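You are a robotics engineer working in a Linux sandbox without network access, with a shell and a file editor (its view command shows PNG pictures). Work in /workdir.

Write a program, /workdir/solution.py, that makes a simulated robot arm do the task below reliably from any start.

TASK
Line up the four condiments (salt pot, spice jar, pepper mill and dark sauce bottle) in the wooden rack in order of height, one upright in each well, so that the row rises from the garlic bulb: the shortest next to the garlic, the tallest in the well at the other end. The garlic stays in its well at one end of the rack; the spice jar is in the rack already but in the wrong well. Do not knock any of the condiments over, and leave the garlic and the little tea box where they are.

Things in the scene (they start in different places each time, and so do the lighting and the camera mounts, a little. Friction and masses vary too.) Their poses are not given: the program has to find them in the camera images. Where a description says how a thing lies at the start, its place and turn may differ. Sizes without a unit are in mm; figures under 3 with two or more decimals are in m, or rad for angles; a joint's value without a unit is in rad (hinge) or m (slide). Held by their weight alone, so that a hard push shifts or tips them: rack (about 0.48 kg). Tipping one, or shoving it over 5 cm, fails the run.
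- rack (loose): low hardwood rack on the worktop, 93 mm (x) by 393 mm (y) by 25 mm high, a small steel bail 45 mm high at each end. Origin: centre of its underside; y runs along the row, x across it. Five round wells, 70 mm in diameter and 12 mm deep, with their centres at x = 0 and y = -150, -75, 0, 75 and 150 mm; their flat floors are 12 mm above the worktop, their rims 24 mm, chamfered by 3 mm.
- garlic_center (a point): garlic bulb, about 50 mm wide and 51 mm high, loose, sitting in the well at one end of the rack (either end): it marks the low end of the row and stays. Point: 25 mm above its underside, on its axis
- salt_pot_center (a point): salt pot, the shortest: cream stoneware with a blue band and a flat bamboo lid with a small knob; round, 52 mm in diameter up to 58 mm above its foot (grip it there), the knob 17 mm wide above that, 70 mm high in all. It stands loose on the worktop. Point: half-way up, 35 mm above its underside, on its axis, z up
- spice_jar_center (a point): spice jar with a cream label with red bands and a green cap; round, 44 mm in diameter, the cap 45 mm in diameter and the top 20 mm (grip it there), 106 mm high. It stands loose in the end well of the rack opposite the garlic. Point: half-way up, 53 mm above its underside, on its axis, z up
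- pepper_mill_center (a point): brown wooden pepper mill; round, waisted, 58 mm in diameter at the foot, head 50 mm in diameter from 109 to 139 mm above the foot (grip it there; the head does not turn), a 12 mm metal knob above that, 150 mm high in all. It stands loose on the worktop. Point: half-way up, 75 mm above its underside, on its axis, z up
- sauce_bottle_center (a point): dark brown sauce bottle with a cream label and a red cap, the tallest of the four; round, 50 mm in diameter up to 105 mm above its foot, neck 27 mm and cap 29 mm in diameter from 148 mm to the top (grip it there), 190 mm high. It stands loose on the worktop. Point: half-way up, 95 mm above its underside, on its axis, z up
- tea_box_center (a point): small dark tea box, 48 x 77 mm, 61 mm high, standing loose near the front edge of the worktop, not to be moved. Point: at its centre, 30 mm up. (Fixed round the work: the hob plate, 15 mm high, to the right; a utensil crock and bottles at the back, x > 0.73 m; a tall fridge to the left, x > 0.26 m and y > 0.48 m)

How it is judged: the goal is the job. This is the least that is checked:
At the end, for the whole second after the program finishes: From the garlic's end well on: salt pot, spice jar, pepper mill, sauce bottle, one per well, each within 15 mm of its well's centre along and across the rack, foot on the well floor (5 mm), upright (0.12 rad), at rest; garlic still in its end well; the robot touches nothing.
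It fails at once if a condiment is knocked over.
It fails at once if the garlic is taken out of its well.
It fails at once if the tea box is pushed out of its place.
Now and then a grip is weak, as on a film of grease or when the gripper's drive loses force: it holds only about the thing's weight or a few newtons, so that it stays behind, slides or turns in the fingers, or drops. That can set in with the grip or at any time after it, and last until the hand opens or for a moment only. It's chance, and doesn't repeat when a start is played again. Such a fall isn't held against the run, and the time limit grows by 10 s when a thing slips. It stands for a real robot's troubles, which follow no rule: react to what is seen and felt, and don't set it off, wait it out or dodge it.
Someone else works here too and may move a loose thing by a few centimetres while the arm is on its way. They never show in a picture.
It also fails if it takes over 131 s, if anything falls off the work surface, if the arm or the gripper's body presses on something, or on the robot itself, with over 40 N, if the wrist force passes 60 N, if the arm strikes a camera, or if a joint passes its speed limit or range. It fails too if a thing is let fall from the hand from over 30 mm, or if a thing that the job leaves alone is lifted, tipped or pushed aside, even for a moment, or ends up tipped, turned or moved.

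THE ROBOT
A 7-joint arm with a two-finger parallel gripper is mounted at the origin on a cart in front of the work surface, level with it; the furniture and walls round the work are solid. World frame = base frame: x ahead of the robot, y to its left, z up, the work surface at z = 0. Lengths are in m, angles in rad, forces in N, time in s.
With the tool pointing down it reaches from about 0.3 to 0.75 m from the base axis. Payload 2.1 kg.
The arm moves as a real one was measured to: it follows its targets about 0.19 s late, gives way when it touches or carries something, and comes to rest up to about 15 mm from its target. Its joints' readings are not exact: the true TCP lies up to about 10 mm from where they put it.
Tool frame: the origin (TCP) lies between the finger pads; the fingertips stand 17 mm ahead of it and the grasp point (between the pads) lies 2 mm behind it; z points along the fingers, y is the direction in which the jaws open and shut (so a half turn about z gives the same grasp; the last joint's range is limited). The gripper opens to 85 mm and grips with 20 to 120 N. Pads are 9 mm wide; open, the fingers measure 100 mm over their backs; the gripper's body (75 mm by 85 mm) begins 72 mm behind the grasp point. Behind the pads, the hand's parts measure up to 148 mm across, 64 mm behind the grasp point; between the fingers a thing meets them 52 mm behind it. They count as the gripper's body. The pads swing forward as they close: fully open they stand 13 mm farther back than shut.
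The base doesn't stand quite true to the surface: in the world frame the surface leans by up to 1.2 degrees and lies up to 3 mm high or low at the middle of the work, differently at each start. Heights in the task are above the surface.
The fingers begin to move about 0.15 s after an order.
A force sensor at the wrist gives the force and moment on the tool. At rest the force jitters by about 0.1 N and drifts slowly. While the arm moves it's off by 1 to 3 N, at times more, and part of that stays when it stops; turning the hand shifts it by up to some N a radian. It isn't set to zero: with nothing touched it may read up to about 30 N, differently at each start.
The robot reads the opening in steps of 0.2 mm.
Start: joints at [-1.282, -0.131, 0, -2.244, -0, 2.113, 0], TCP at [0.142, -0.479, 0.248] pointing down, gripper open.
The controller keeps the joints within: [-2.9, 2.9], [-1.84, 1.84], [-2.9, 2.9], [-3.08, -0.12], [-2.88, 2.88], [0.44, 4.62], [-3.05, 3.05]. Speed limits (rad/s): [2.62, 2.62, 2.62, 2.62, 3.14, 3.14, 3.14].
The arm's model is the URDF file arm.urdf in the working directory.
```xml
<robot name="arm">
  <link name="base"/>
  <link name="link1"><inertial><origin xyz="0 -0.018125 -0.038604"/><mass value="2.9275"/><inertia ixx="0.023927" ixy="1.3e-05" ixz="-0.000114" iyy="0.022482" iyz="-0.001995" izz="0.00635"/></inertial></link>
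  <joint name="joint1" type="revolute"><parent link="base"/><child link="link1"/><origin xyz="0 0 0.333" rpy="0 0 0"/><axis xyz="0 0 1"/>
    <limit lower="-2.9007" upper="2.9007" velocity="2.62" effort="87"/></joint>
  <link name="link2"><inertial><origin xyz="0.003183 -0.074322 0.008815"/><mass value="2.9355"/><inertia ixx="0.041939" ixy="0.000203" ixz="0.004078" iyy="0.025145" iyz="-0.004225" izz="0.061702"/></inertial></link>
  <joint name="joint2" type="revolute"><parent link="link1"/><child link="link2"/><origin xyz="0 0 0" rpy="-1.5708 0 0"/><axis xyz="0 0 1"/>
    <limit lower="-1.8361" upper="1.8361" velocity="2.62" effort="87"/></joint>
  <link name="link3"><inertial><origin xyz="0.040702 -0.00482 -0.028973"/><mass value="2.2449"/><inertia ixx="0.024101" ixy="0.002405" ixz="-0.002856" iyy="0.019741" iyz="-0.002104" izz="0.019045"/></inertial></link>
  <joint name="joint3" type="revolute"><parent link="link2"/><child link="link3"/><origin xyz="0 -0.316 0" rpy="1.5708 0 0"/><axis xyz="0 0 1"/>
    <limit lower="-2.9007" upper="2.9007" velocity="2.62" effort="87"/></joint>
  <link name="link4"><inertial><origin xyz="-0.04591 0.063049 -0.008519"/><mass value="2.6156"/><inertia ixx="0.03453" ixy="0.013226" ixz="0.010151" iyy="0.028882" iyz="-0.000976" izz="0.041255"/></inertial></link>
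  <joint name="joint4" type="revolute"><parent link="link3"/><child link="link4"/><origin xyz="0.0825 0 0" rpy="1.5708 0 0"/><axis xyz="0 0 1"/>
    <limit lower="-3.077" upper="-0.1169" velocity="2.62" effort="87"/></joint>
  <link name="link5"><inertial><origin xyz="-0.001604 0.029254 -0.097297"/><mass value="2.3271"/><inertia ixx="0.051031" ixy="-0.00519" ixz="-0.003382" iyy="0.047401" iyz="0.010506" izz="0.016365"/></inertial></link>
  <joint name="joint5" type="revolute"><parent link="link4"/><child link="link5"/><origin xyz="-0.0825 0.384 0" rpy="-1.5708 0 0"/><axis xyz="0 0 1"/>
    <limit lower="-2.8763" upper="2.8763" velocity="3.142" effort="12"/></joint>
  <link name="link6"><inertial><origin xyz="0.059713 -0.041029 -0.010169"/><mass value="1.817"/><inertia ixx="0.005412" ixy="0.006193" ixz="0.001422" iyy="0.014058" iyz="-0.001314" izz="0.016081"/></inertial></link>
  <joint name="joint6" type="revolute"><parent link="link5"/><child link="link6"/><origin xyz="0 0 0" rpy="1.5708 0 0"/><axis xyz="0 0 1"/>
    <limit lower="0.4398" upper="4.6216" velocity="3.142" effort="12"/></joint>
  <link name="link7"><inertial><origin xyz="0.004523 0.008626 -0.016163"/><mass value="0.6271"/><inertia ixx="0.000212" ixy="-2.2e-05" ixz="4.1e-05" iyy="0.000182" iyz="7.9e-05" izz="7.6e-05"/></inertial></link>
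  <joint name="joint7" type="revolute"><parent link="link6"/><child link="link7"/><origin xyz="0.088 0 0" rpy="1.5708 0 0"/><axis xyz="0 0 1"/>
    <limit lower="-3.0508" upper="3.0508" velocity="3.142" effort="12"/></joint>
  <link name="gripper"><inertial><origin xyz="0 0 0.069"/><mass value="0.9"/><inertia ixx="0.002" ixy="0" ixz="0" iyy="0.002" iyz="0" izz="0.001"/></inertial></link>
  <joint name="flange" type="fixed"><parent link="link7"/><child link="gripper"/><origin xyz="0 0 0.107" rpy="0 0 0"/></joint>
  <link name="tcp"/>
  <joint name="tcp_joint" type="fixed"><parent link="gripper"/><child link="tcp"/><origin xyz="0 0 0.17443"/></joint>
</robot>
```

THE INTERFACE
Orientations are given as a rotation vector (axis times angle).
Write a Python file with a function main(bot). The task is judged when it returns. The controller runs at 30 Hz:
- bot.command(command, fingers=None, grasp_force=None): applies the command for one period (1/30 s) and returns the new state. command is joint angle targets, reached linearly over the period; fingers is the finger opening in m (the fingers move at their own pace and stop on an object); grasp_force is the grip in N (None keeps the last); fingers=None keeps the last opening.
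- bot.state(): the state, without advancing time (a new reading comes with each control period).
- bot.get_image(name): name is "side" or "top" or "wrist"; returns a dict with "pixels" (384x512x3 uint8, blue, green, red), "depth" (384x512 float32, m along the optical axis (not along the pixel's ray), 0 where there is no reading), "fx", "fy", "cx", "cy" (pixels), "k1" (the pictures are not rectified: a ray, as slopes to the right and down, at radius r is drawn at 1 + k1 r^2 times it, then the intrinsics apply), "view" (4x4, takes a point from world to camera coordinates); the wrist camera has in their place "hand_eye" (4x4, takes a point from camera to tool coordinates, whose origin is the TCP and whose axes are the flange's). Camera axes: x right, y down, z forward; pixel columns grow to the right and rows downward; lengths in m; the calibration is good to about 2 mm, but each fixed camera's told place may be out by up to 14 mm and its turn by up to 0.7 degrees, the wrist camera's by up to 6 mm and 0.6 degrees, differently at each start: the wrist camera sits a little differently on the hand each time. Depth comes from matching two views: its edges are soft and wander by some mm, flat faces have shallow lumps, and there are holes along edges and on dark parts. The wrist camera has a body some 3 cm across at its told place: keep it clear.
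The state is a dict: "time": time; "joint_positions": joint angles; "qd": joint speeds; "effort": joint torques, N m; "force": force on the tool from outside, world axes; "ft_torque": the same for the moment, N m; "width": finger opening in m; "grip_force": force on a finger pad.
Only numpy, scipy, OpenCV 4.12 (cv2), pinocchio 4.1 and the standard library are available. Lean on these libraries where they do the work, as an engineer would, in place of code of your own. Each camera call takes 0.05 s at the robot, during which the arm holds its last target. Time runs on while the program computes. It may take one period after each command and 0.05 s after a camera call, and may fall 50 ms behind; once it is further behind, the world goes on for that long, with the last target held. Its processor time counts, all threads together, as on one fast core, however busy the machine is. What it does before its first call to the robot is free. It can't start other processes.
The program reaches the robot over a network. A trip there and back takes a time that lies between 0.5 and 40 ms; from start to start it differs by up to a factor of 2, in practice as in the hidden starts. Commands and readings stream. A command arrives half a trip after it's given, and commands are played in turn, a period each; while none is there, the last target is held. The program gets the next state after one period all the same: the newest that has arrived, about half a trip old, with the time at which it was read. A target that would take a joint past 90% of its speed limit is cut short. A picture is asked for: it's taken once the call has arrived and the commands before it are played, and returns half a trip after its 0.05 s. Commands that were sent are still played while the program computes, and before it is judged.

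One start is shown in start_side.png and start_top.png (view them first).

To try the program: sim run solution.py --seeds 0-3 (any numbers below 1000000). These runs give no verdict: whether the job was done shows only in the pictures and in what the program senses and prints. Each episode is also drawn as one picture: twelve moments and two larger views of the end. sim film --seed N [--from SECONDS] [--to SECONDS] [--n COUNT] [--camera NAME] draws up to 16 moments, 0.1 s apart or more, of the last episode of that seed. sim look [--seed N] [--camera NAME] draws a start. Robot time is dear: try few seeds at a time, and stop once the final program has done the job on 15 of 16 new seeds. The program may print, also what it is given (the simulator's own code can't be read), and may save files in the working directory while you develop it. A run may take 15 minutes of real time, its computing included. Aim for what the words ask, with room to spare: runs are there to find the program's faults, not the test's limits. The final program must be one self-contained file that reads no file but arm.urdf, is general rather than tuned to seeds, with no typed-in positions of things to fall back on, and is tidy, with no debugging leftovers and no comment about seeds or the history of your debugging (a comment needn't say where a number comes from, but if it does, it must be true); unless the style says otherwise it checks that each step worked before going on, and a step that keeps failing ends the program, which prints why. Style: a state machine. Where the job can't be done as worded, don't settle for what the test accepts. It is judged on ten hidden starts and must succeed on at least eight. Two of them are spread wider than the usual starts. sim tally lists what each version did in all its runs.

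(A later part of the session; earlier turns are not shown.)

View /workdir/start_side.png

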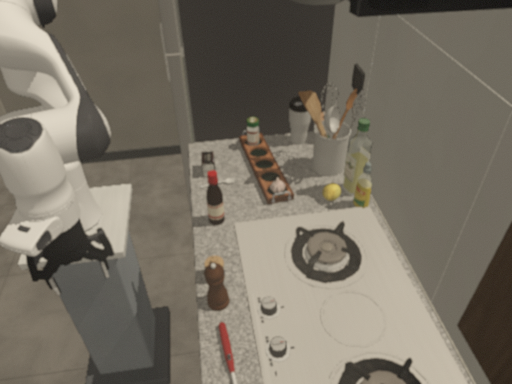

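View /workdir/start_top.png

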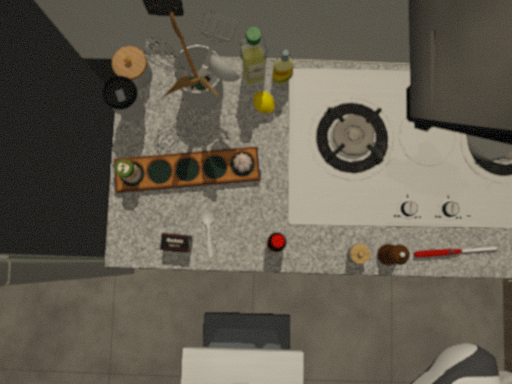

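```bash
cd /workdir; cp solution.py dev/v1.py; python - <<'E'
exec(open('dev/ed.py').read())
R("BAIL_HEIGHT, GARLIC_TOP = 0.045, 0.063\n","BAIL_HEIGHT, GARLIC_TOP = 0.045, 0.063\nHOB_HEIGHT = 0.015\n")
R("""
TRAVEL_HEIGHT = 0.255
CARRY_HEIGHT = 0.040
MAX_TRIES = 5
""","""FRIDGE_CORNER = np.array([0.26, 0.48])

TRAVEL_HEIGHT = 0.255   # of the TCP, when looking down on the things
CARRY_HEIGHT = 0.040    # of a carried thing's foot above the worktop
HOVER = 0.020           # of its foot above the floor it is about to be set on
FALLEN = 0.6            # a thing that leans more than this is gripped from the side
MAX_TRIES = 8           # grips, slips and searches for any one thing
""")
R("def shifted(pose, shift):",'''def tool_axis(pose):
    return pose_matrix(pose)[:3, 2]


def shifted(pose, shift):''')
R("def disc(",'''def between(start, goal, count):
    return start + np.linspace(0, 1, count)[:, None] * (goal - start)


def disc(''')
R("outline, grip_height, grip_width, top_colour):","outline, grip_height, side_grip_height, top_colour):")
R("self.grip_height, self.grip_width = grip_height, grip_width","self.grip_height, self.side_grip_height = grip_height, side_grip_height")
R("    def distance(self, points, stance):",'''    def width_at(self, height):
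        return 2 * np.interp(height, self.outline[1:-1, 1], self.outline[1:-1, 0])

    @property
    def fallen(self):
        return self.stance.lean > FALLEN

    @property
    def grip_point(self):
        return self.stance.at(self.side_grip_height if self.fallen else self.grip_height)

    @property
    def grip_width(self):
        return self.width_at(self.side_grip_height if self.fallen else self.grip_height)

    @property
    def opening(self):
        return min(MAX_OPENING, self.grip_width + 0.034)

    def distance(self, points, stance):''')
R('''"spice jar", 2, [(0, 0), (22, 0), (22, 86), (22.5, 86), (22.5, 105), (21, 106), (0, 106)],
        0.094, 0.045,''','''"spice jar", 2,
        [(0, 0), (23, 0), (23, 65), (21.7, 79), (22.5, 86), (22.5, 105), (21, 106), (0, 106)],
        0.094, 0.068,''')
R("(13.5, 160), (14.5, 161), (14.5, 190)","(15, 158), (14.5, 161), (14.5, 190)")
R("0.168, 0.029,","0.168, 0.092,")
R("0.120, 0.050,","0.120, 0.120,")
R("0.040, 0.052,","0.040, 0.036,")
R("(r > 1.15 * g) & (g > 1.1 * b)","(r > 1.15 * g) & (r > 1.3 * b)")
R("(r > 1.25 * b) & (g > 1.15 * b) & (g > 45)","(r > 1.25 * b) & (g > 1.12 * b) & (g > 40)")
R("""    for radius, z in ((0.055, -0.174), (0.075, -0.195), (0.095, -0.195)):
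        points += [(radius * np.cos(a), radius * np.sin(a), z) for a in np.arange(24) * np.pi / 12]
""","""    points += slab([-0.103], [-0.035, -0.015, 0.005], -0.170)
    for radius, z in ((0.045, -0.125), (0.055, -0.174), (0.075, -0.195), (0.095, -0.195), (0.07, -0.26)):
        points += [(radius * np.cos(a), radius * np.sin(a), z) for a in np.arange(24) * np.pi / 12]
""")
R("    def mask_hand(",'''    def balance_colours(self):
        """Take the tint of the light out by making the worktop grey."""
        bare = self.valid[::4, ::4] & (np.abs(self.height(self.points[::4, ::4])) < 0.004)
        if bare.sum() > 200:
            tint = self.pixels[::4, ::4][bare].mean(axis=0) + 1
            self.pixels = cv2.transform(self.pixels, np.diag(tint.mean() / tint))

    def mask_hand(''')
R("(red > 1.2 * green + 2) & (red > 1.5 * blue)","(red > 1.2 * green + 2) & (red > 1.4 * blue)")
R("""    blue, green, red = np.moveaxis(pixels.astype(np.float32), -1, 0)
    return (green > 0.98 * red) & (green > 0.85 * blue) & (green < 110)""","""    _, green, red = np.moveaxis(pixels.astype(np.float32), -1, 0)
    return (red < 1.1 * green + 2) & (green < 110)""")
R("    kernel = disc((thing.grip_width / 2 + 0.003) / cell)","    radius = thing.width_at(thing.grip_height) / 2\n    kernel = disc((radius + 0.003) / cell)")
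R("axis=1) < thing.grip_width / 2]\n","axis=1) < radius]\n    if len(crown) == 0:\n        return None\n")
R("def fit_stance(",'''def find_strays(view, terrain, centre, reach):
    """Clumps of points that the map does not account for, as (points, colours), largest first."""
    points, colours = view.select(centre, reach)
    height = view.height(points)
    stray = ((height > terrain.grown(0.012).at(points[:, :2]) + 0.010) & (height < 0.23)
             & (points[:, :2] > WORK_MIN + 0.03).all(axis=1))
    points, colours = points[stray], colours[stray]
    cells = terrain.cells(points[:, :2])
    mask = np.zeros(terrain.heights.shape, np.uint8)
    mask[cells] = 1
    mask = cv2.morphologyEx(cv2.morphologyEx(mask, cv2.MORPH_CLOSE, disc(1)), cv2.MORPH_OPEN, disc(1.5))
    _, labels, stats, _ = cv2.connectedComponentsWithStats(mask)
    areas = stats[:, cv2.CC_STAT_AREA]
    order = [label for label in np.argsort(-areas) if label > 0 and areas[label] >= 25]
    return [(points[labels[cells] == label], colours[labels[cells] == label]) for label in order[:3]]


def guess_stances(thing, points, colours):
    """The stances, upright, leaning or lying, that best explain a clump of points."""
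    top = thing.top_colour(*colours.T.astype(np.float32))
    to_top = points[top].mean(axis=0) - points.mean(axis=0) if top.sum() > 30 else np.zeros(3)
    points = thin(points, 300).astype(float)
    ranked = []
    for lean in (0.0, 0.35, 0.8, 1.25, 1.57, 1.85):
        for azimuth in np.arange(16 if lean else 1) * np.pi / 8:
            axis = np.r_[np.sin(lean) * np.cos(azimuth), np.sin(lean) * np.sin(azimuth), np.cos(lean)]
            if lean > FALLEN and axis @ to_top < np.linalg.norm(to_top) / 2 - 0.005:
                continue
            frame = pin.exp3(turn_between(UP, axis))
            low, high = np.percentile(points @ frame, [2, 98], axis=0)
            middle = frame @ np.r_[(low[:2] + high[:2]) / 2, high[2] - thing.height / 2]
            for sink in (0.0, 0.012):
                stance = Stance(middle - thing.height / 2 * axis - sink * np.sin(lean) * UP, axis)
                ranked.append((np.minimum(np.abs(thing.distance(points, stance)), 0.012).mean(), stance))
    return [stance for _, stance in sorted(ranked, key=lambda entry: entry[0])[:8]]


def fit_stance(''')
R("    points = points[view.height(points) > floor]\n","    height = view.height(points)\n    points = points[(height > floor) & (np.abs(height - HOB_HEIGHT) > 0.003)]\n")
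R("if score > 0.93:","if score > 0.96:")
R("""    def __init__(self, heights):
        self.heights = heights
""","""    def __init__(self, heights):
        self.heights = heights
        self.grown_maps = {}
""")
R("""        terrain.add(points)
        return terrain
""","""        terrain.add(points)
        row, column = terrain.cells(FRIDGE_CORNER)
        terrain.heights[row:, column:] = 1.0
        return terrain
""")
R("        return Terrain(cv2.dilate(self.heights, disc(margin / MAP_CELL)))\n",'''        """The map with everything widened by a margin."""
        if margin not in self.grown_maps:
            self.grown_maps[margin] = Terrain(cv2.dilate(self.heights, disc(margin / MAP_CELL)))
        return self.grown_maps[margin]

    def relief(self, radius):
        """Maps of the lowest and the highest ground within a radius."""
        smooth, footprint = cv2.medianBlur(self.heights, 3), disc(radius / MAP_CELL)
        return Terrain(cv2.erode(smooth, footprint)), Terrain(cv2.dilate(smooth, footprint))
''')
R("        self.pose = np.zeros(6)\n","        self.pose = np.zeros(6)\n")
R("        self.pose = make_pose(tool[:3, 3], self.pose[3] + turn, tilt)\n","        self.pose = make_pose(tool[:3, 3], self.pose[3] + turn, tilt)\n        self.stride = np.zeros(6)\n")
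R("        self.pose = pose\n","        self.pose, self.stride = pose, pose - self.pose\n")
R("    def send(self):",'''    def can_follow(self, waypoints, terrain):
        """Whether the joints can follow a path smoothly and end with the wrist and forearm clear."""
        joints, start = self.wanted[-1], self.pose
        for goal in waypoints:
            count = int(max(np.linalg.norm((goal - start)[:3]) / 0.03, np.linalg.norm((goal - start)[3:]) / 0.1))
            for pose in between(start, goal, count + 2)[1:]:
                before, joints = joints, self.solve(pose, joints)
                if joints is None or np.abs(joints - before).max() > 0.22:
                    return False
            start = goal
            links = apply(self.level, np.array([self.data.oMi[k].translation for k in (4, 6, 7)]))
            links = np.r_[links, between(links[0], links[1], 5)]
            if ((links[:, 2] < terrain.grown(0.08).at(links[:, :2]) + 0.08).any()
                    or np.linalg.norm(links[1:3, :2], axis=1).min() < 0.23):
                return False
        return True

    def send(self):''')
R('''            if (count >= 3 and np.linalg.norm(self.tool()[:3, 3] - path[-1, :3]) < settle
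                    and np.abs(self.state["qd"]).max() < 0.02):
                break
        return True
''','''            error = (self.tool()[:3, 3] - path[-1, :3]) * [1.0, 1.0, 0.3]
            if count >= 3 and np.linalg.norm(error) < settle and np.abs(self.state["qd"]).max() < 0.02:
                break
        return True

    def brake(self):
        """Come to a halt gently after a move was cut short."""
        stride = self.stride
        for share in (0.8, 0.6, 0.4, 0.2, 0.0, 0.0, 0.0, 0.0):
            self.step(self.pose + share * stride)
''')
R("range(30 if settle else 0)","range(30)")
s=s[:s.index("class Job:")]+'''class Job:
    """Each state is a method of the same name that does one step and returns the next state."""

    def __init__(self):
        self.arm = Arm()
        self.things = make_condiments()
        self.lenses = {}
        self.fixed_cameras = {}
        self.camera_offset = np.zeros(3)
        self.rack = self.terrain = self.front_edge = self.park_pose = None
        self.thing = None               # the condiment being worked on
        self.held = None                # its stance in the tool frame
        self.well = self.spot = None    # where it is to be set down
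        self.place_yaw = 0.0

    def run(self, bot):
        self.bot = bot
        self.arm.connect(bot)
        self.park_pose = self.arm.pose
        state = State.SURVEY
        while state is not State.DONE:
            state = getattr(self, state.name.lower())()
        self.say("the row is complete")

    def say(self, text):
        print(f"{self.arm.state['time']:6.1f} s  {text}")

    def count_try(self, reason):
        self.say(f"{self.thing.name}: {reason}")
        self.thing.tries += 1
        if self.thing.tries > MAX_TRIES:
            raise Abort(f"the {self.thing.name} is not in its well after {MAX_TRIES} tries ({reason})")

    # ---- seeing and feeling

    def picture(self, name):
        image = self.bot.get_image(name)
        if name not in self.lenses:
            self.lenses[name] = Lens(image)
        return image, self.lenses[name]

    def look_from(self, name):
        """A fixed camera's view; the camera's pose is levelled on the worktop the first time."""
        image, lens = self.picture(name)
        if name not in self.fixed_cameras:
            camera = np.linalg.inv(image["view"])
            plane = fit_worktop(View(image, lens, camera), 0.035)
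            if plane is None:
                raise Abort(f"the {name} camera does not show the worktop")
            self.fixed_cameras[name] = levelling(plane, np.r_[(WORK_MIN + WORK_MAX) / 2, 0.0]) @ camera
        view = View(image, lens, self.fixed_cameras[name])
        view.balance_colours()
        return view

    def look(self, tolerance=0.008):
        """The wrist camera's view."""
        image, lens = self.picture("wrist")
        self.arm.state = self.bot.state()
        hand_eye = image["hand_eye"].copy()
        hand_eye[:3, 3] -= self.camera_offset
        view = View(image, lens, self.arm.tool() @ hand_eye)
        view.mask_hand(hand_eye, self.arm.width)
        plane = fit_worktop(view, tolerance)
        if plane is not None:
            view.plane = plane
        view.balance_colours()
        return view

    def search_rack_nearby(self, view):
        headings = self.rack.heading + np.radians([0, -4, 4, -8, 8, -12, 12])
        rack, score = search_rack(view, self.rack.centre, 0.06, headings)
        return rack if score > 0.003 else None

    def track_rack(self, view):
        """Measure the rack again; what stands in it goes along with it."""
        rough = self.search_rack_nearby(view)
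        rack = rough and refine_rack(view, rough)
        if rack is None:
            return False
        for thing in self.things:
            if self.in_rack(thing) and (thing is not self.thing or self.held is None):
                thing.stance.foot[:2] = rack.centre[:2] + self.rack.local(thing.stance.foot[:2]) @ rack.axes
        self.rack = rack
        return True

    def track(self, view, thing, slide_only=False):
        """Measure a thing that is not in the hand: where it was, standing nearby, or fallen nearby."""
        stance = fit_stance(view, thing, [thing.stance], self.rack, slide_only)
        if stance is None:
            guess = find_top(view, thing, thing.stance.foot, 0.10, self.rack)
            stance = guess and fit_stance(view, thing, [guess], self.rack, slide_only)
        if stance is None and not slide_only:
            for clump in find_strays(view, self.obstacles(thing), thing.stance.foot, 0.3):
                stance = stance or fit_stance(view, thing, guess_stances(thing, *clump), self.rack)
        thing.stance = stance or thing.stance
        return stance is not None

    def track_surroundings(self, view):
        """Measure the rack and the loose condiments again where they are near the hand."""
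        here = self.arm.pose[:2]
        if self.rack.covers(here, 0.12):
            self.track_rack(view)
        for other in self.things:
            if (other is not self.thing and not self.in_rack(other)
                    and np.linalg.norm(other.stance.foot[:2] - here) < 0.22):
                self.track(view, other, slide_only=True)

    def track_held(self, view):
        """Measure how the thing sits in the fingers; False if it is no longer there."""
        thing, tool = self.thing, self.arm.tool()
        last = self.held.moved(tool)
        guesses = [Stance(last.at(-slide), last.axis) for slide in (0.0, 0.015, 0.03, 0.045)]
        pivot = -self.held.foot @ self.held.axis
        for turn in (-0.2, 0.2, -0.45, 0.45, -0.75, 0.75):
            axis = pin.exp3(turn * tool[:3, 1]) @ last.axis
            guesses.append(Stance(last.at(pivot) - pivot * axis, axis))
        stance = fit_stance(view, thing, guesses, self.rack) if self.arm.width > 0.004 else None
        thing.stance = stance or last
        if stance is not None:
            self.held = stance.moved(np.linalg.inv(tool))
        return stance is not None

    def pressed(self, limit):
        """A test for the force on the tool having changed by more than the limit."""
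        rest = self.arm.force
        return lambda: np.linalg.norm(self.arm.force - rest) > limit

    def slipping(self):
        """A test for the fingers moving or losing their force, or the load catching on something."""
        arm = self.arm
        width, force, caught = arm.width, arm.state["grip_force"], self.pressed(7.0)
        return lambda: abs(arm.width - width) > 0.0035 or arm.state["grip_force"] < 0.5 * force or caught()

    def in_rack(self, thing):
        return self.rack.covers(thing.stance.foot[:2])

    def in_place(self, thing):
        error = thing.stance.foot - self.rack.well(thing.well)
        return np.linalg.norm(error[:2]) < 0.012 and abs(error[2]) < 0.006 and thing.stance.lean < 0.08

    def well_is_free(self, well, thing):
        return all(np.linalg.norm((other.stance.at(other.radius) - self.rack.well(well))[:2]) > 0.05
                   for other in self.things if other is not thing)

    # ---- planning

    def obstacles(self, besides):
        return self.terrain.with_things(self.rack, [thing for thing in self.things if thing is not besides])

    def across_yaws(self):
        """The two yaws at which the jaws open across the rack."""
        heading = self.rack.heading % np.pi
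        return np.array([heading, heading - np.pi])

    def plan_grasp(self, thing):
        """A grasp along the thing's axis with much room and little turning, and the room it has."""
        yaws = np.arange(-MAX_YAW, MAX_YAW + 0.01, 0.115)
        tilt = turn_between(UP, thing.stance.axis) if thing.stance.lean > 0.06 else np.zeros(3)
        poses = [make_pose(thing.grip_point, yaw, tilt) for yaw in yaws]
        room = self.obstacles(thing).clearances(poses, hand_points(thing.opening))
        turning = np.abs(yaws - self.arm.pose[3]) + 1.5 * np.abs(yaws[:, None] - self.across_yaws()).min(axis=1)
        best = np.argmax(room - 0.002 * turning)
        return poses[best], room[best]

    def plan_side_grasp(self, thing):
        """A slanted grasp of a fallen thing, from which tilting the hand over stands it up."""
        axis, terrain, body = thing.stance.axis, self.obstacles(thing), hand_points(thing.opening)
        azimuth = np.arctan2(axis[1], axis[0])
        options = []
        for slant in (0.65, 0.8, 1.0, 1.2):
            approach = pin.exp3(slant * unit(np.cross(axis, UP))) @ -axis
            for yaw in azimuth + np.pi * np.arange(-1, 2):
                for back in (0.0, 0.007):
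                    pose = make_pose(thing.grip_point - back * approach, yaw, turn_between(-UP, approach))
                    before = shifted(pose, -0.07 * approach)
                    if thing.distance(apply(pose_matrix(pose), body), thing.stance).min() > 0.005:
                        room = terrain.clearances([pose, before], body).min()
                        merit = min(room, 0.015) - 0.01 * abs(slant - 0.85) - 0.3 * back - 0.001 * abs(yaw)
                        options.append((merit, room, pose, before))
        for _, room, pose, before in sorted(options, key=lambda option: -option[0]):
            path = [at_height(before, self.arm.pose[2]), before, pose, shifted(pose, 0.1 * UP)]
            if room > 0 and self.arm.can_follow(path, terrain):
                return pose, room
        return None, 0.0

    def destination(self):
        """Where the foot of the held thing is to go: a well, or a free spot after a slip."""
        return self.spot if self.well is None else self.rack.well(self.well)

    def placing_pose(self, foot, yaw):
        """The tool pose that has the held thing upright with its foot at a place."""
        pose = make_pose(np.zeros(3), yaw, turn_between(pointing_down(yaw) @ self.held.axis, UP))
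        return shifted(pose, foot - apply(pose_matrix(pose), self.held.foot))

    def choose_own_well(self):
        """Send the held thing to its well, with the jaws about across the rack."""
        self.well = self.thing.well
        yaws = (self.across_yaws()[:, None] + [0.0, -0.3, 0.3, -0.6, 0.6]).ravel()
        yaws = yaws[np.abs(yaws) <= MAX_YAW]
        poses = [self.placing_pose(self.destination(), yaw) for yaw in yaws]
        room = self.obstacles(self.thing).clearances(poses, hand_points(self.arm.width + 0.024))
        askew = np.abs(yaws[:, None] - self.across_yaws()).min(axis=1)
        merit = np.minimum(room, 0.02) - 0.002 * np.abs(yaws - self.arm.pose[3]) - 0.005 * askew
        self.place_yaw = yaws[merit.argmax()]

    def resting_places(self, terrain):
        """Free wells and level spots as (well or None, foot), nearest first."""
        thing = self.thing
        here = (self.arm.pose if thing.fallen else thing.stance.foot)[:2]
        low, high = terrain.relief(thing.radius + (0.02 if thing.fallen else 0.006))
        spots = here + np.mgrid[-60:61, -60:61].reshape(2, -1).T * MAP_CELL
        spots = spots[(high.at(spots) - low.at(spots) < 0.008) & (high.at(spots) < HOB_HEIGHT + 0.007)
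                      & (terrain.grown(0.055).at(spots) < 0.055) & ~self.rack.covers(spots, thing.radius + 0.006)
                      & (spots[:, 0] > self.front_edge + (0.06 if thing.fallen else thing.radius))
                      & (spots > WORK_MIN).all(axis=1) & (spots < WORK_MAX - [0.05, 0.1]).all(axis=1)]
        places = [(well, self.rack.well(well)) for well in range(1, 5)
                  if self.well_is_free(well, thing) and not thing.fallen]
        while len(spots) and len(places) < 12:
            spot = spots[np.linalg.norm(spots - here, axis=1).argmin()]
            places.append((None, np.r_[spot, HOB_HEIGHT * (high.at(spot) > 0.011)]))
            spots = spots[np.linalg.norm(spots - spot, axis=1) > 0.06]
        return sorted(places, key=lambda place: np.linalg.norm(place[1][:2] - here) - 0.02 * (place[0] == thing.well))

    def choose_resting_place(self):
        """Send the held thing to the nearest place where the hand can stand it upright."""
        arm, terrain = self.arm, self.obstacles(self.thing)
        body = hand_points(arm.width + 0.024)
        yaws = arm.pose[3] + 0.4 * np.array(sorted(range(-8, 9), key=abs))
        for well, foot in self.resting_places(terrain):
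            for yaw in yaws:
                pose = self.placing_pose(foot, yaw)
                after = shifted(pose, -0.06 * tool_axis(pose))
                clear = max(arm.pose[2], pose[2] + 0.05)
                path = [at_height(arm.pose, clear), at_height(pose, clear), pose, after]
                if terrain.clearances([pose, after], body).min() >= 0.01 and arm.can_follow(path, terrain):
                    self.well, self.spot, self.place_yaw = well, foot, yaw
                    return
        raise Abort(f"there is nowhere to stand the {self.thing.name}")

    def plan_carry(self, goal):
        """Waypoints that take the held thing low, round tall things and over level ground."""
        thing, start, count = self.thing, self.arm.pose, 25
        poses = between(start, goal, count)
        load = thing.surface(self.held, 0.012, 12)
        if not thing.fallen:
            load = load[(load - self.held.foot) @ self.held.axis < 0.015]
        body = np.r_[hand_points(self.arm.width), load]
        body = np.array([body @ pose_matrix(pose)[:3, :3].T for pose in poses])
        hang = -body[..., 2].min(axis=1)

        share = np.linspace(0, 1, count)
        bends = np.mgrid[-5:6, -5:6].reshape(2, -1).T * 0.2 * np.cross(UP, goal[:3] - start[:3])[:2, None, None]
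        routes = poses[:, :2] + np.moveaxis(bends @ [3 * share * (1 - share) ** 2, 3 * share ** 2 * (1 - share)], 0, -1)
        terrain = self.obstacles(thing)
        heights = np.maximum(terrain.grown(0.012).lowest_height(routes, body) + 0.015, hang + CARRY_HEIGHT)
        near_misses = np.maximum(terrain.grown(0.04).lowest_height(routes, body) - heights, 0.0)
        low, high = terrain.relief(thing.radius + 0.01)
        uneven = (high.at(routes) - low.at(routes) > 0.009) | self.rack.covers(routes, thing.radius)
        steps = np.linalg.norm(np.diff(routes, axis=1), axis=2)
        overhang = np.maximum(min(start[0], self.front_edge + 0.05) - routes[..., 0].min(axis=1), 0.0)
        cost = ((steps * (1 + uneven[:, 1:])).sum(axis=1) + 3 * (heights - hang).max(axis=1)
                + 5 * (heights - hang).mean(axis=1) + 3 * near_misses.mean(axis=1) + 10 * overhang
                + 10 * np.maximum(np.linalg.norm(routes, axis=2).max(axis=1) - WORK_MAX[0], 0.0))
        best = cost.argmin()
        run = np.r_[0, np.cumsum(steps[best])]
        slope = np.maximum(np.abs(run[:, None] - run) - 0.015, 0.0)
        poses[:, :2], poses[:, 2] = routes[best], (heights[best] - slope).max(axis=1)
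        return poses

    def travel(self, goal, **options):
        """Move the empty hand up, across and down."""
        start = self.arm.pose
        poses = between(start, goal, 25)
        body = np.array([hand_points(self.arm.opening) @ pose_matrix(pose)[:3, :3].T for pose in poses])
        clear = self.obstacles(None).grown(0.04).lowest_height(poses[:, :2], body).max() + 0.04
        clear = min(clear, TRAVEL_HEIGHT + 0.06)
        return self.arm.move(at_height(start, max(clear, start[2])), at_height(goal, max(clear, goal[2])), goal,
                             **options)

    def look_down_on(self, place, yaw, height=TRAVEL_HEIGHT):
        self.travel(at_height(make_pose(place, yaw), height), settle=0.004)
        return self.look()

    # ---- states

    def survey(self):
        """Find the rack and the condiments with the fixed cameras, and map the rest."""
        view = self.look_from("top")
        centre, reach = (WORK_MIN + WORK_MAX) / 2, (WORK_MAX - WORK_MIN) / 2
        points, colours = view.select(centre, reach)
        wood = points[(np.abs(points[:, 2] - WELL_RIM) < 0.007) & is_wood(colours)]
        if len(wood) < 100:
            raise Abort("the rack is not in sight")
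        self.rack, score = search_rack(view, np.median(wood, axis=0), 0.10, np.radians(np.arange(0, 180, 4)))
        if score < 0.008:
            raise Abort("the rack is not in sight")
        self.front_edge = np.percentile(points[np.abs(points[:, 2]) < 0.005, 0], 1)
        for thing in self.things:
            thing.stance = (find_top(view, thing, centre, reach + 0.03, self.rack)
                            or find_top(self.look_from("side"), thing, centre, reach, self.rack))
            if thing.stance is None:
                raise Abort(f"the {thing.name} is not in sight")
        jar = self.things[0]
        if self.rack.local(jar.stance.foot[:2])[0] < 0:
            self.rack.heading += np.pi
        self.terrain = Terrain.survey(view, self.things)
        if self.terrain.grown(0.015).at(self.rack.well(0)[:2]) < 0.04:
            raise Abort("there is no garlic in the well opposite the spice jar")
        return State.CALIBRATE

    def calibrate(self):
        """Over the rack with the fingers shut: place the wrist camera, the worktop and the map."""
        arm = self.arm
        arm.opening = 0.0
        over = self.rack.well(3)
        self.travel(at_height(make_pose(over, self.across_yaws()[1]), TRAVEL_HEIGHT),
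                    speed=0.45, ramp=0.4, settle=0.004)
        offsets = [fingertip_offset(*self.picture("wrist")) for _ in range(3)]
        offsets = [offset for offset in offsets if offset is not None]
        if not offsets:
            raise Abort("the wrist camera does not show the fingertips")
        self.camera_offset = np.median(offsets, axis=0)
        arm.level = levelling(self.look(tolerance=0.03).plane, over)
        arm.rebase()

        from_top = self.search_rack_nearby(self.look_from("top")) or self.rack
        if not self.track_rack(self.look()):
            raise Abort("the wrist camera does not find the rack")
        shift = np.clip(self.rack.centre - from_top.centre, -0.03, 0.03)[:2]
        self.terrain = self.terrain.shifted(shift)
        self.fixed_cameras["top"][:2, 3] += shift
        self.front_edge += shift[0]
        for thing in self.things:
            if not self.in_rack(thing):
                thing.stance.foot[:2] += shift
        return State.CHOOSE

    def choose(self):
        """Next: what is astray in the rack or fallen, else the nearest that leaves the hand room."""
        def effort(thing):
            room = 0.02 if thing.fallen else min(self.plan_grasp(thing)[1], 0.02)
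            urgent = self.in_rack(thing) or thing.fallen
            return np.linalg.norm(thing.stance.foot - self.rack.centre) - 50 * room - urgent

        left = [thing for thing in self.things if not self.in_place(thing)]
        if not left:
            return State.INSPECT
        ready = [thing for thing in left if self.well_is_free(thing.well, thing)]
        self.thing = min(ready or left, key=effort)
        self.count_try("fetching it")
        return State.APPROACH

    def approach(self):
        """Go to above the thing and find it with the wrist camera."""
        arm, thing = self.arm, self.thing
        arm.opening = thing.opening
        yaw = np.clip(arm.pose[3], -1.6, 1.6) if thing.fallen else self.plan_grasp(thing)[0][3]
        view = self.look_down_on(thing.grip_point, yaw)
        self.track_surroundings(view)
        if not self.track(view, thing):
            return State.SEARCH
        return State.CHOOSE if self.in_place(thing) else State.GRASP

    def grasp(self):
        """Put the fingers round the thing in two stages, looking after each, and shut them."""
        arm, thing = self.arm, self.thing
        grasp, room = self.plan_side_grasp(thing) if thing.fallen else self.plan_grasp(thing)
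        if room == 0:
            self.count_try("no room for the hand")
            return State.CHOOSE
        arm.opening = thing.opening
        standoff = 0.07 if thing.fallen else thing.height - thing.grip_height + FINGERTIP + 0.015
        for short, tolerance, speed in ((standoff, 0.008, 0.2), (0.0, 0.002, 0.08)):
            for _ in range(3):
                goal = shifted(grasp, -short * tool_axis(grasp))
                change = goal - arm.pose
                direct = short == 0 or (np.linalg.norm(change[:2]) < 0.015 and np.linalg.norm(change[3:]) < 0.1)
                go = arm.move if direct else self.travel
                if not go(goal, speed=speed, turn_rate=0.9, stop=self.pressed(9.0), settle=tolerance / 2):
                    self.count_try("the hand touched something")
                    return State.BACK_OFF
                before = thing.grip_point
                if not self.track(self.look(), thing) or np.linalg.norm(thing.grip_point - before) > 0.015:
                    self.count_try("it has moved")
                    return State.BACK_OFF
                grasp = shifted(grasp, thing.grip_point - before)
                miss = np.cross(grasp[:3] - arm.tool()[:3, 3], tool_axis(grasp))
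                if np.linalg.norm(miss) < tolerance:
                    break
        arm.set_fingers(0.0)
        self.held = thing.stance.moved(np.linalg.inv(arm.tool()))
        if abs(arm.width - thing.grip_width) > 0.009 or arm.state["grip_force"] < 0.5 * GRIP_FORCE:
            self.say(f"{thing.name}: the grip is not sound")
            return State.RELEASE
        return State.LIFT

    def lift(self):
        """Lift the thing clear and decide where it goes."""
        arm, thing = self.arm, self.thing
        rise = max(CARRY_HEIGHT - thing.surface(thing.stance)[:, 2].min(), 0.025)
        if not arm.move(shifted(arm.pose, rise * UP), speed=0.08, stop=self.slipping(), settle=0.003):
            return State.RECOVER
        if thing.fallen or not self.well_is_free(thing.well, thing):
            self.choose_resting_place()
        else:
            self.choose_own_well()
        return State.CARRY

    def carry(self):
        """Carry the thing to just short of its destination, look again, then go on to above it."""
        arm, before = self.arm, self.held
        view = self.look()
        if not self.track_held(view) or np.linalg.norm(self.held.foot - before.foot) > 0.008:
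            return State.RECOVER
        self.track_surroundings(view)
        route = self.plan_carry(self.placing_pose(self.destination() + HOVER * UP, self.place_yaw))
        left = np.linalg.norm(route[:, :2] - route[-1, :2], axis=1)
        far = left[0] > 0.18
        if not arm.move(*(route[left > 0.10] if far else route), speed=0.15, turn_rate=0.9, ramp=0.4,
                        stop=self.slipping(), settle=0.002):
            return State.RECOVER
        return State.CARRY if far else State.ALIGN

    def align(self):
        """Bring the thing upright over its destination."""
        arm, thing = self.arm, self.thing
        for _ in range(4):
            view = self.look()
            if not self.track_held(view):
                return State.RECOVER
            if self.well is not None:
                self.track_rack(view)
            foot, destination = thing.stance.foot, self.destination()
            above = foot[2] - destination[2]
            over_rim = self.well is not None and above > 0.006
            centred = np.linalg.norm((foot - destination)[:2]) < (0.003 if over_rim else 0.011)
            if centred and thing.stance.lean < 0.045:
                return State.LOWER
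            if centred:
                route = [self.placing_pose(foot, self.place_yaw)]
            else:
                goal = self.placing_pose(destination + HOVER * UP, self.place_yaw)
                route = [shifted(arm.pose, max(HOVER - above, 0.0) * UP), goal]
                route.insert(1, at_height(goal, max(goal[2], route[0][2])))
            if not arm.move(*route, speed=0.06, turn_rate=0.4, stop=self.slipping()):
                return State.RECOVER
        self.count_try("it does not come upright over its place")
        return State.LOWER if np.linalg.norm((foot - destination)[:2]) < 0.006 else State.ALIGN

    def lower(self):
        """Go down until the thing rests, and make sure of that before letting go."""
        arm, thing = self.arm, self.thing
        foot, floor = thing.stance.foot, self.destination()
        if foot[2] - floor[2] > 0.002:
            if self.well is None or foot[2] - floor[2] < 0.006:
                floor = np.r_[foot[:2], floor[2]]
            rest, width = arm.force[2], arm.width
            goal = self.placing_pose(floor, self.place_yaw)
            touched = not arm.move(
                at_height(goal, min(arm.pose[2], goal[2] + HOVER)), shifted(goal, -0.010 * UP), speed=0.03, ramp=0.2,
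                stop=lambda: arm.force[2] - rest > 3.5 or abs(arm.width - width) > 0.0035)
            arm.hold(0.1)
            if not self.track_held(self.look()):
                return State.RECOVER
            if thing.stance.foot[2] - floor[2] > (0.007 if touched else 0.012) or thing.stance.lean > 0.12:
                self.count_try("it is not seated")
                arm.rebase()
                if self.well is None and thing.stance.lean < 0.12:
                    self.spot = thing.stance.foot
                return State.ALIGN
        return State.RELEASE

    def release(self):
        """Let go, draw back and see how the thing stands."""
        arm, thing = self.arm, self.thing
        arm.set_fingers(min(MAX_OPENING, max(arm.width + 0.024, 0.05)))
        self.held = None
        arm.rebase()
        arm.torque[:] = 0.0
        slanted = np.linalg.norm(arm.pose[4:]) > 0.3
        back = 0.06 if slanted else max(thing.stance.at(thing.height)[2] + FINGERTIP + 0.02 - arm.pose[2], 0.01)
        arm.move(shifted(arm.pose, -back * tool_axis(arm.pose)), speed=0.15, settle=0.003)
        view = self.look()
        self.track_surroundings(view)
        if not self.track(view, thing):
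            return State.SEARCH
        if self.in_place(thing):
            error = np.linalg.norm((thing.stance.foot - self.rack.well(thing.well))[:2])
            self.say(f"{thing.name}: in its well, {1000 * error:.1f} mm off centre")
        elif not slanted and not thing.fallen and self.well_is_free(thing.well, thing):
            self.count_try("gripping it again")
            return State.GRASP
        return State.CHOOSE

    def recover(self):
        """After a slip: stand the thing somewhere near if it is still in the fingers."""
        arm, thing = self.arm, self.thing
        arm.brake()
        if not self.track_held(self.look()):
            self.count_try("it has slipped out of the fingers")
            return State.BACK_OFF
        self.count_try("the grip has given way")
        if thing.fallen and thing.surface(thing.stance)[:, 2].min() < self.terrain.at(arm.pose[:2]) + 0.008:
            return State.RELEASE
        self.choose_resting_place()
        near = (np.linalg.norm((thing.stance.foot - self.destination())[:2]) < 0.045
                and abs(self.place_yaw - arm.pose[3]) < 0.1 and not thing.fallen)
        return State.ALIGN if near else State.CARRY

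    def back_off(self):
        """Take the hand away from the thing the way it came."""
        arm = self.arm
        arm.brake()
        if self.held is not None and arm.width > 0.004:
            arm.set_fingers(min(MAX_OPENING, arm.width + 0.03))
        self.held = None
        arm.rebase()
        arm.torque[:] = 0.0
        clear = shifted(arm.pose, -0.06 * tool_axis(arm.pose))
        arm.move(clear, at_height(clear, max(clear[2], TRAVEL_HEIGHT)), speed=0.2, settle=0.004)
        return State.APPROACH

    def search(self):
        """Move the arm out of the top camera's way and visit whatever the map does not explain."""
        thing = self.thing
        self.count_try("searching for it")
        self.travel(self.park_pose, settle=0.01)
        centre, reach = (WORK_MIN + WORK_MAX) / 2, (WORK_MAX - WORK_MIN) / 2
        view = self.look_from("top")
        clumps = find_strays(view, self.obstacles(thing), centre, reach + 0.03)
        places = sorted((np.median(points, axis=0) for points, _ in clumps),
                        key=lambda place: np.linalg.norm((place - thing.stance.foot)[:2]))
        for place in places:
            thing.stance = Stance(np.r_[place[:2], 0.0], UP)
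            if np.linalg.norm(place[:2]) < 0.78 and self.track(self.look_down_on(place, -1.0), thing):
                return State.CHOOSE
        raise Abort(f"the {thing.name} is nowhere to be found within reach")

    def inspect(self):
        """Look over the whole row once more."""
        self.arm.opening = MAX_OPENING
        middle = (self.rack.well(2) + self.rack.well(3)) / 2
        view = self.look_down_on(middle, self.across_yaws()[0] - np.pi / 2, TRAVEL_HEIGHT + 0.03)
        self.track_rack(view)
        for self.thing in self.things:
            if not (self.track(view, self.thing) and self.in_place(self.thing)):
                self.count_try("taking a closer look")
                return State.APPROACH
        return State.DONE


def main(bot):
    try:
        Job().run(bot)
    except Abort as reason:
        print(f"stopped: {reason}")
'''
R("    def with_things(",'''    def shifted(self, shift):
        return Terrain(np.roll(self.heights, np.round(shift / MAP_CELL).astype(int), axis=(0, 1)))

    def with_things(''')
R("""        terrain.add(points)
        row, column = terrain.cells(FRIDGE_CORNER)
        terrain.heights[row:, column:] = 1.0
""","        terrain.add(points)\n")
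R("        terrain = Terrain(self.heights.copy())\n","        terrain = Terrain(self.heights.copy())\n        row, column = self.cells(FRIDGE_CORNER)\n        terrain.heights[row:, column:] = 1.0\n")
W()
s=open('dev/rec.py').read()
s=s.replace("    if hook:","""    def wrap(n):
        f=getattr(j,n)
        def g():
            o=f();t=j.thing;np.set_printoptions(suppress=True)
            x=''
            if t is not None:x=f"foot {np.round(t.stance.foot*1e3,1)} lean {t.stance.lean:.3f} err {np.round((t.stance.foot-j.rack.well(t.well))*1e3,1)} w {j.arm.width*1e3:.1f} f {j.arm.state['grip_force']:.0f} pose {np.round(j.arm.pose,2)}"
            if j.held is not None:x+=f" held {np.round(j.held.foot*1e3,1)}"
            j.say(f'  .{n}->{o.name} '+x);return o
        setattr(j,n,g)
    for st in S.State:
        if st.name!='DONE':wrap(st.name.lower())
    if hook:""")
open('dev/rec.py','w').write(s)
E
cat > dev/snap.py <<'E'
import pickle,zlib
def main(bot):
    D={n:bot.get_image(n) for n in('top','side')};D['s']=bot.state()
    k='%04d'%(zlib.crc32(D['top']['view'].tobytes())%10000);print(k)
    pickle.dump(D,open(f'/workdir/dev/snap_{k}.pkl','wb'))
E
sim run dev/snap.py --seeds 5-28 | grep -E "^seed.*ran|^    [0-9]" | paste - - | awk '{print $2,$NF}' > dev/snaps.txt
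cat > dev/t4.py <<'E'
from u import *
o=[]
for l in open('dev/snaps.txt'):
    sd,k=l.split();D=pickle.load(open(f'dev/snap_{k}.pkl','rb'))
    class B:
        def get_image(s,n):return D[n]
        def state(s):return D['s']
    j=S.Job();j.bot=B();j.arm.connect(j.bot)
    try:j.survey()
    except S.Abort as e:print(sd,e);continue
    v=j.look_from('top');p=D['top']['pixels'].copy()
    px=lambda P:tuple(v.lens.project(S.apply(np.linalg.inv(v.camera),P[None]))[0].round().astype(int).tolist())
    for w in range(5):cv2.circle(p,px(j.rack.well(w)),12,(255,255,0) if w else (255,0,255))
    for t in j.things:cv2.putText(p,t.name[:3],px(t.stance.at(t.height)),0,.45,(0,255,255));cv2.circle(p,px(t.stance.at(t.height)),2,(255,0,0),-1)
    cv2.putText(p,sd,(105,110),0,.6,(255,255,255),2);o.append(p[90:290,90:450])
    F=np.array([t.stance.foot for t in j.things]);d=np.linalg.norm(F[:,None,:2]-F[:,:2],axis=2)+np.eye(4)
    side=j.look_from('side');c,r=(S.WORK_MIN+S.WORK_MAX)/2,(S.WORK_MAX-S.WORK_MIN)/2
    ds=[(lambda g:g and round(np.linalg.norm(g.foot-t.stance.foot)*1e3))(S.find_top(side,t,c,r,j.rack)) for t in j.things]
    print(sd,j.rack.centre[:2].round(3),round(np.degrees(j.rack.heading)%180),'gap',d.min().round(3),'room',[float(j.plan_grasp(t)[1]) for t in j.things],F[:,2].round(3),F[0,:2].round(3),ds)
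while len(o)%4:o.append(o[0]*0)
cv2.imwrite('dev/m.png',cv2.resize(np.vstack([np.hstack(o[i:i+4]) for i in range(0,len(o),4)]),None,fx=1.3,fy=1.3))
E
python dev/t4.py; python dev/t2.py 0820 | grep -c None
```

```text
5: [0.594 0.138] 96 gap 0.101 room [0.03, 0.03, 0.03, 0.025] [0.012 0.005 0.    0.   ] [0.58  0.292] [None, 27, 17, 253]
6: [0.627 0.124] 96 gap 0.091 room [0.03, 0.03, 0.03, 0.03] [0.012 0.003 0.    0.   ] [0.604 0.268] [14, 21, 20, 21]
7: [0.637 0.148] 92 gap 0.116 room [0.03, 0.03, 0.03, 0.03] [0.012 0.005 0.    0.002] [ 0.648 -0.004] [23, 21, 10, 17]
8: [0.605 0.125] 108 gap 0.093 room [0.03, 0.03, 0.03, 0.03] [0.012 0.004 0.    0.003] [0.552 0.264] [18, 15, 15, 12]
9: [0.624 0.165] 108 gap 0.108 room [0.03, 0.03, 0.03, 0.03] [0.012 0.005 0.    0.   ] [0.572 0.308] [42, 23, 23, 25]
10: [0.617 0.121] 92 gap 0.131 room [0.03, 0.03, 0.03, 0.03] [0.012 0.003 0.    0.   ] [ 0.62  -0.028] [12, 12, 3, 14]
11: there is no garlic in the well opposite the spice jar
12: [0.635 0.176] 92 gap 0.104 room [0.03, 0.03, 0.03, 0.03] [0.012 0.004 0.    0.002] [0.636 0.024] [15, 14, 14, 14]
13: [0.614 0.138] 96 gap 0.113 room [0.03, 0.03, 0.03, 0.03] [0.012 0.006 0.    0.003] [ 0.628 -0.012] [14, 11, 17, 14]
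14: [0.643 0.182] 112 gap 0.18 room [0.03, 0.03, 0.03, 0.03] [0.012 0.003 0.    0.001] [0.584 0.324] [27, 28, 26, 19]
15: [0.599 0.157] 88 gap 0.116 room [0.03, 0.03, 0.03, 0.03] [0.012 0.006 0.    0.002] [0.6   0.312] [12, 5, 3, 12]
16: [0.614 0.138] 96 gap 0.113 room [0.03, 0.03, 0.03, 0.03] [0.012 0.006 0.    0.003] [ 0.628 -0.012] [14, 11, 17, 14]
17: [0.607 0.153] 96 gap 0.1 room [0.03, 0.03, 0.03, 0.03] [0.012 0.005 0.    0.   ] [0.584 0.3  ] [22, 18, 26, 10]
18: [0.635 0.159] 88 gap 0.082 room [0.03, 0.03, 0.025, 0.03] [0.012 0.005 0.    0.   ] [0.632 0.308] [15, 8, 12, 10]
19: [0.616 0.179] 88 gap 0.104 room [0.03, 0.03, 0.03, 0.02] [0.012 0.006 0.    0.001] [0.612 0.332] [28, 19, 18, 19]
20: [0.648 0.148] 104 gap 0.093 room [0.03, 0.03, 0.03, 0.025] [0.012 0.003 0.    0.   ] [0.616 0.296] [6, 10, 10, 12]
21: [0.619 0.183] 88 gap 0.148 room [0.03, 0.03, 0.03, 0.03] [0.012 0.003 0.    0.   ] [0.624 0.336] [34, 31, 25, 26]
22: [0.611 0.115] 104 gap 0.093 room [0.03, 0.03, 0.03, 0.025] [0.012 0.005 0.    0.002] [0.568 0.26 ] [12, 7, 6, 14]
23: [0.641 0.142] 88 gap 0.14 room [0.03, 0.03, 0.03, 0.03] [0.012 0.005 0.    0.002] [ 0.64  -0.004] [22, 15, 10, 9]
24: [0.622 0.169] 100 gap 0.103 room [0.03, 0.03, 0.03, 0.02] [0.012 0.004 0.    0.002] [0.656 0.024] [35, 32, 33, 32]
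25: [0.67  0.133] 96 gap 0.112 room [0.03, 0.03, 0.03, 0.03] [0.012 0.005 0.    0.   ] [ 0.692 -0.02 ] [14, 20, 24, 23]
26: [0.633 0.134] 108 gap 0.132 room [0.03, 0.03, 0.03, 0.03] [0.012 0.005 0.    0.   ] [0.592 0.276] [10, 8, 17, 15]
27: [0.667 0.143] 96 gap 0.144 room [0.03, 0.03, 0.03, 0.03] [0.012 0.007 0.    0.   ] [ 0.692 -0.004] [20, 20, 17, 17]
28: [0.641 0.164] 88 gap 0.109 room [0.03, 0.03, 0.03, 0.03] [0.012 0.005 0.    0.001] [0.636 0.012] [12, 8, 10, 3]
0
```

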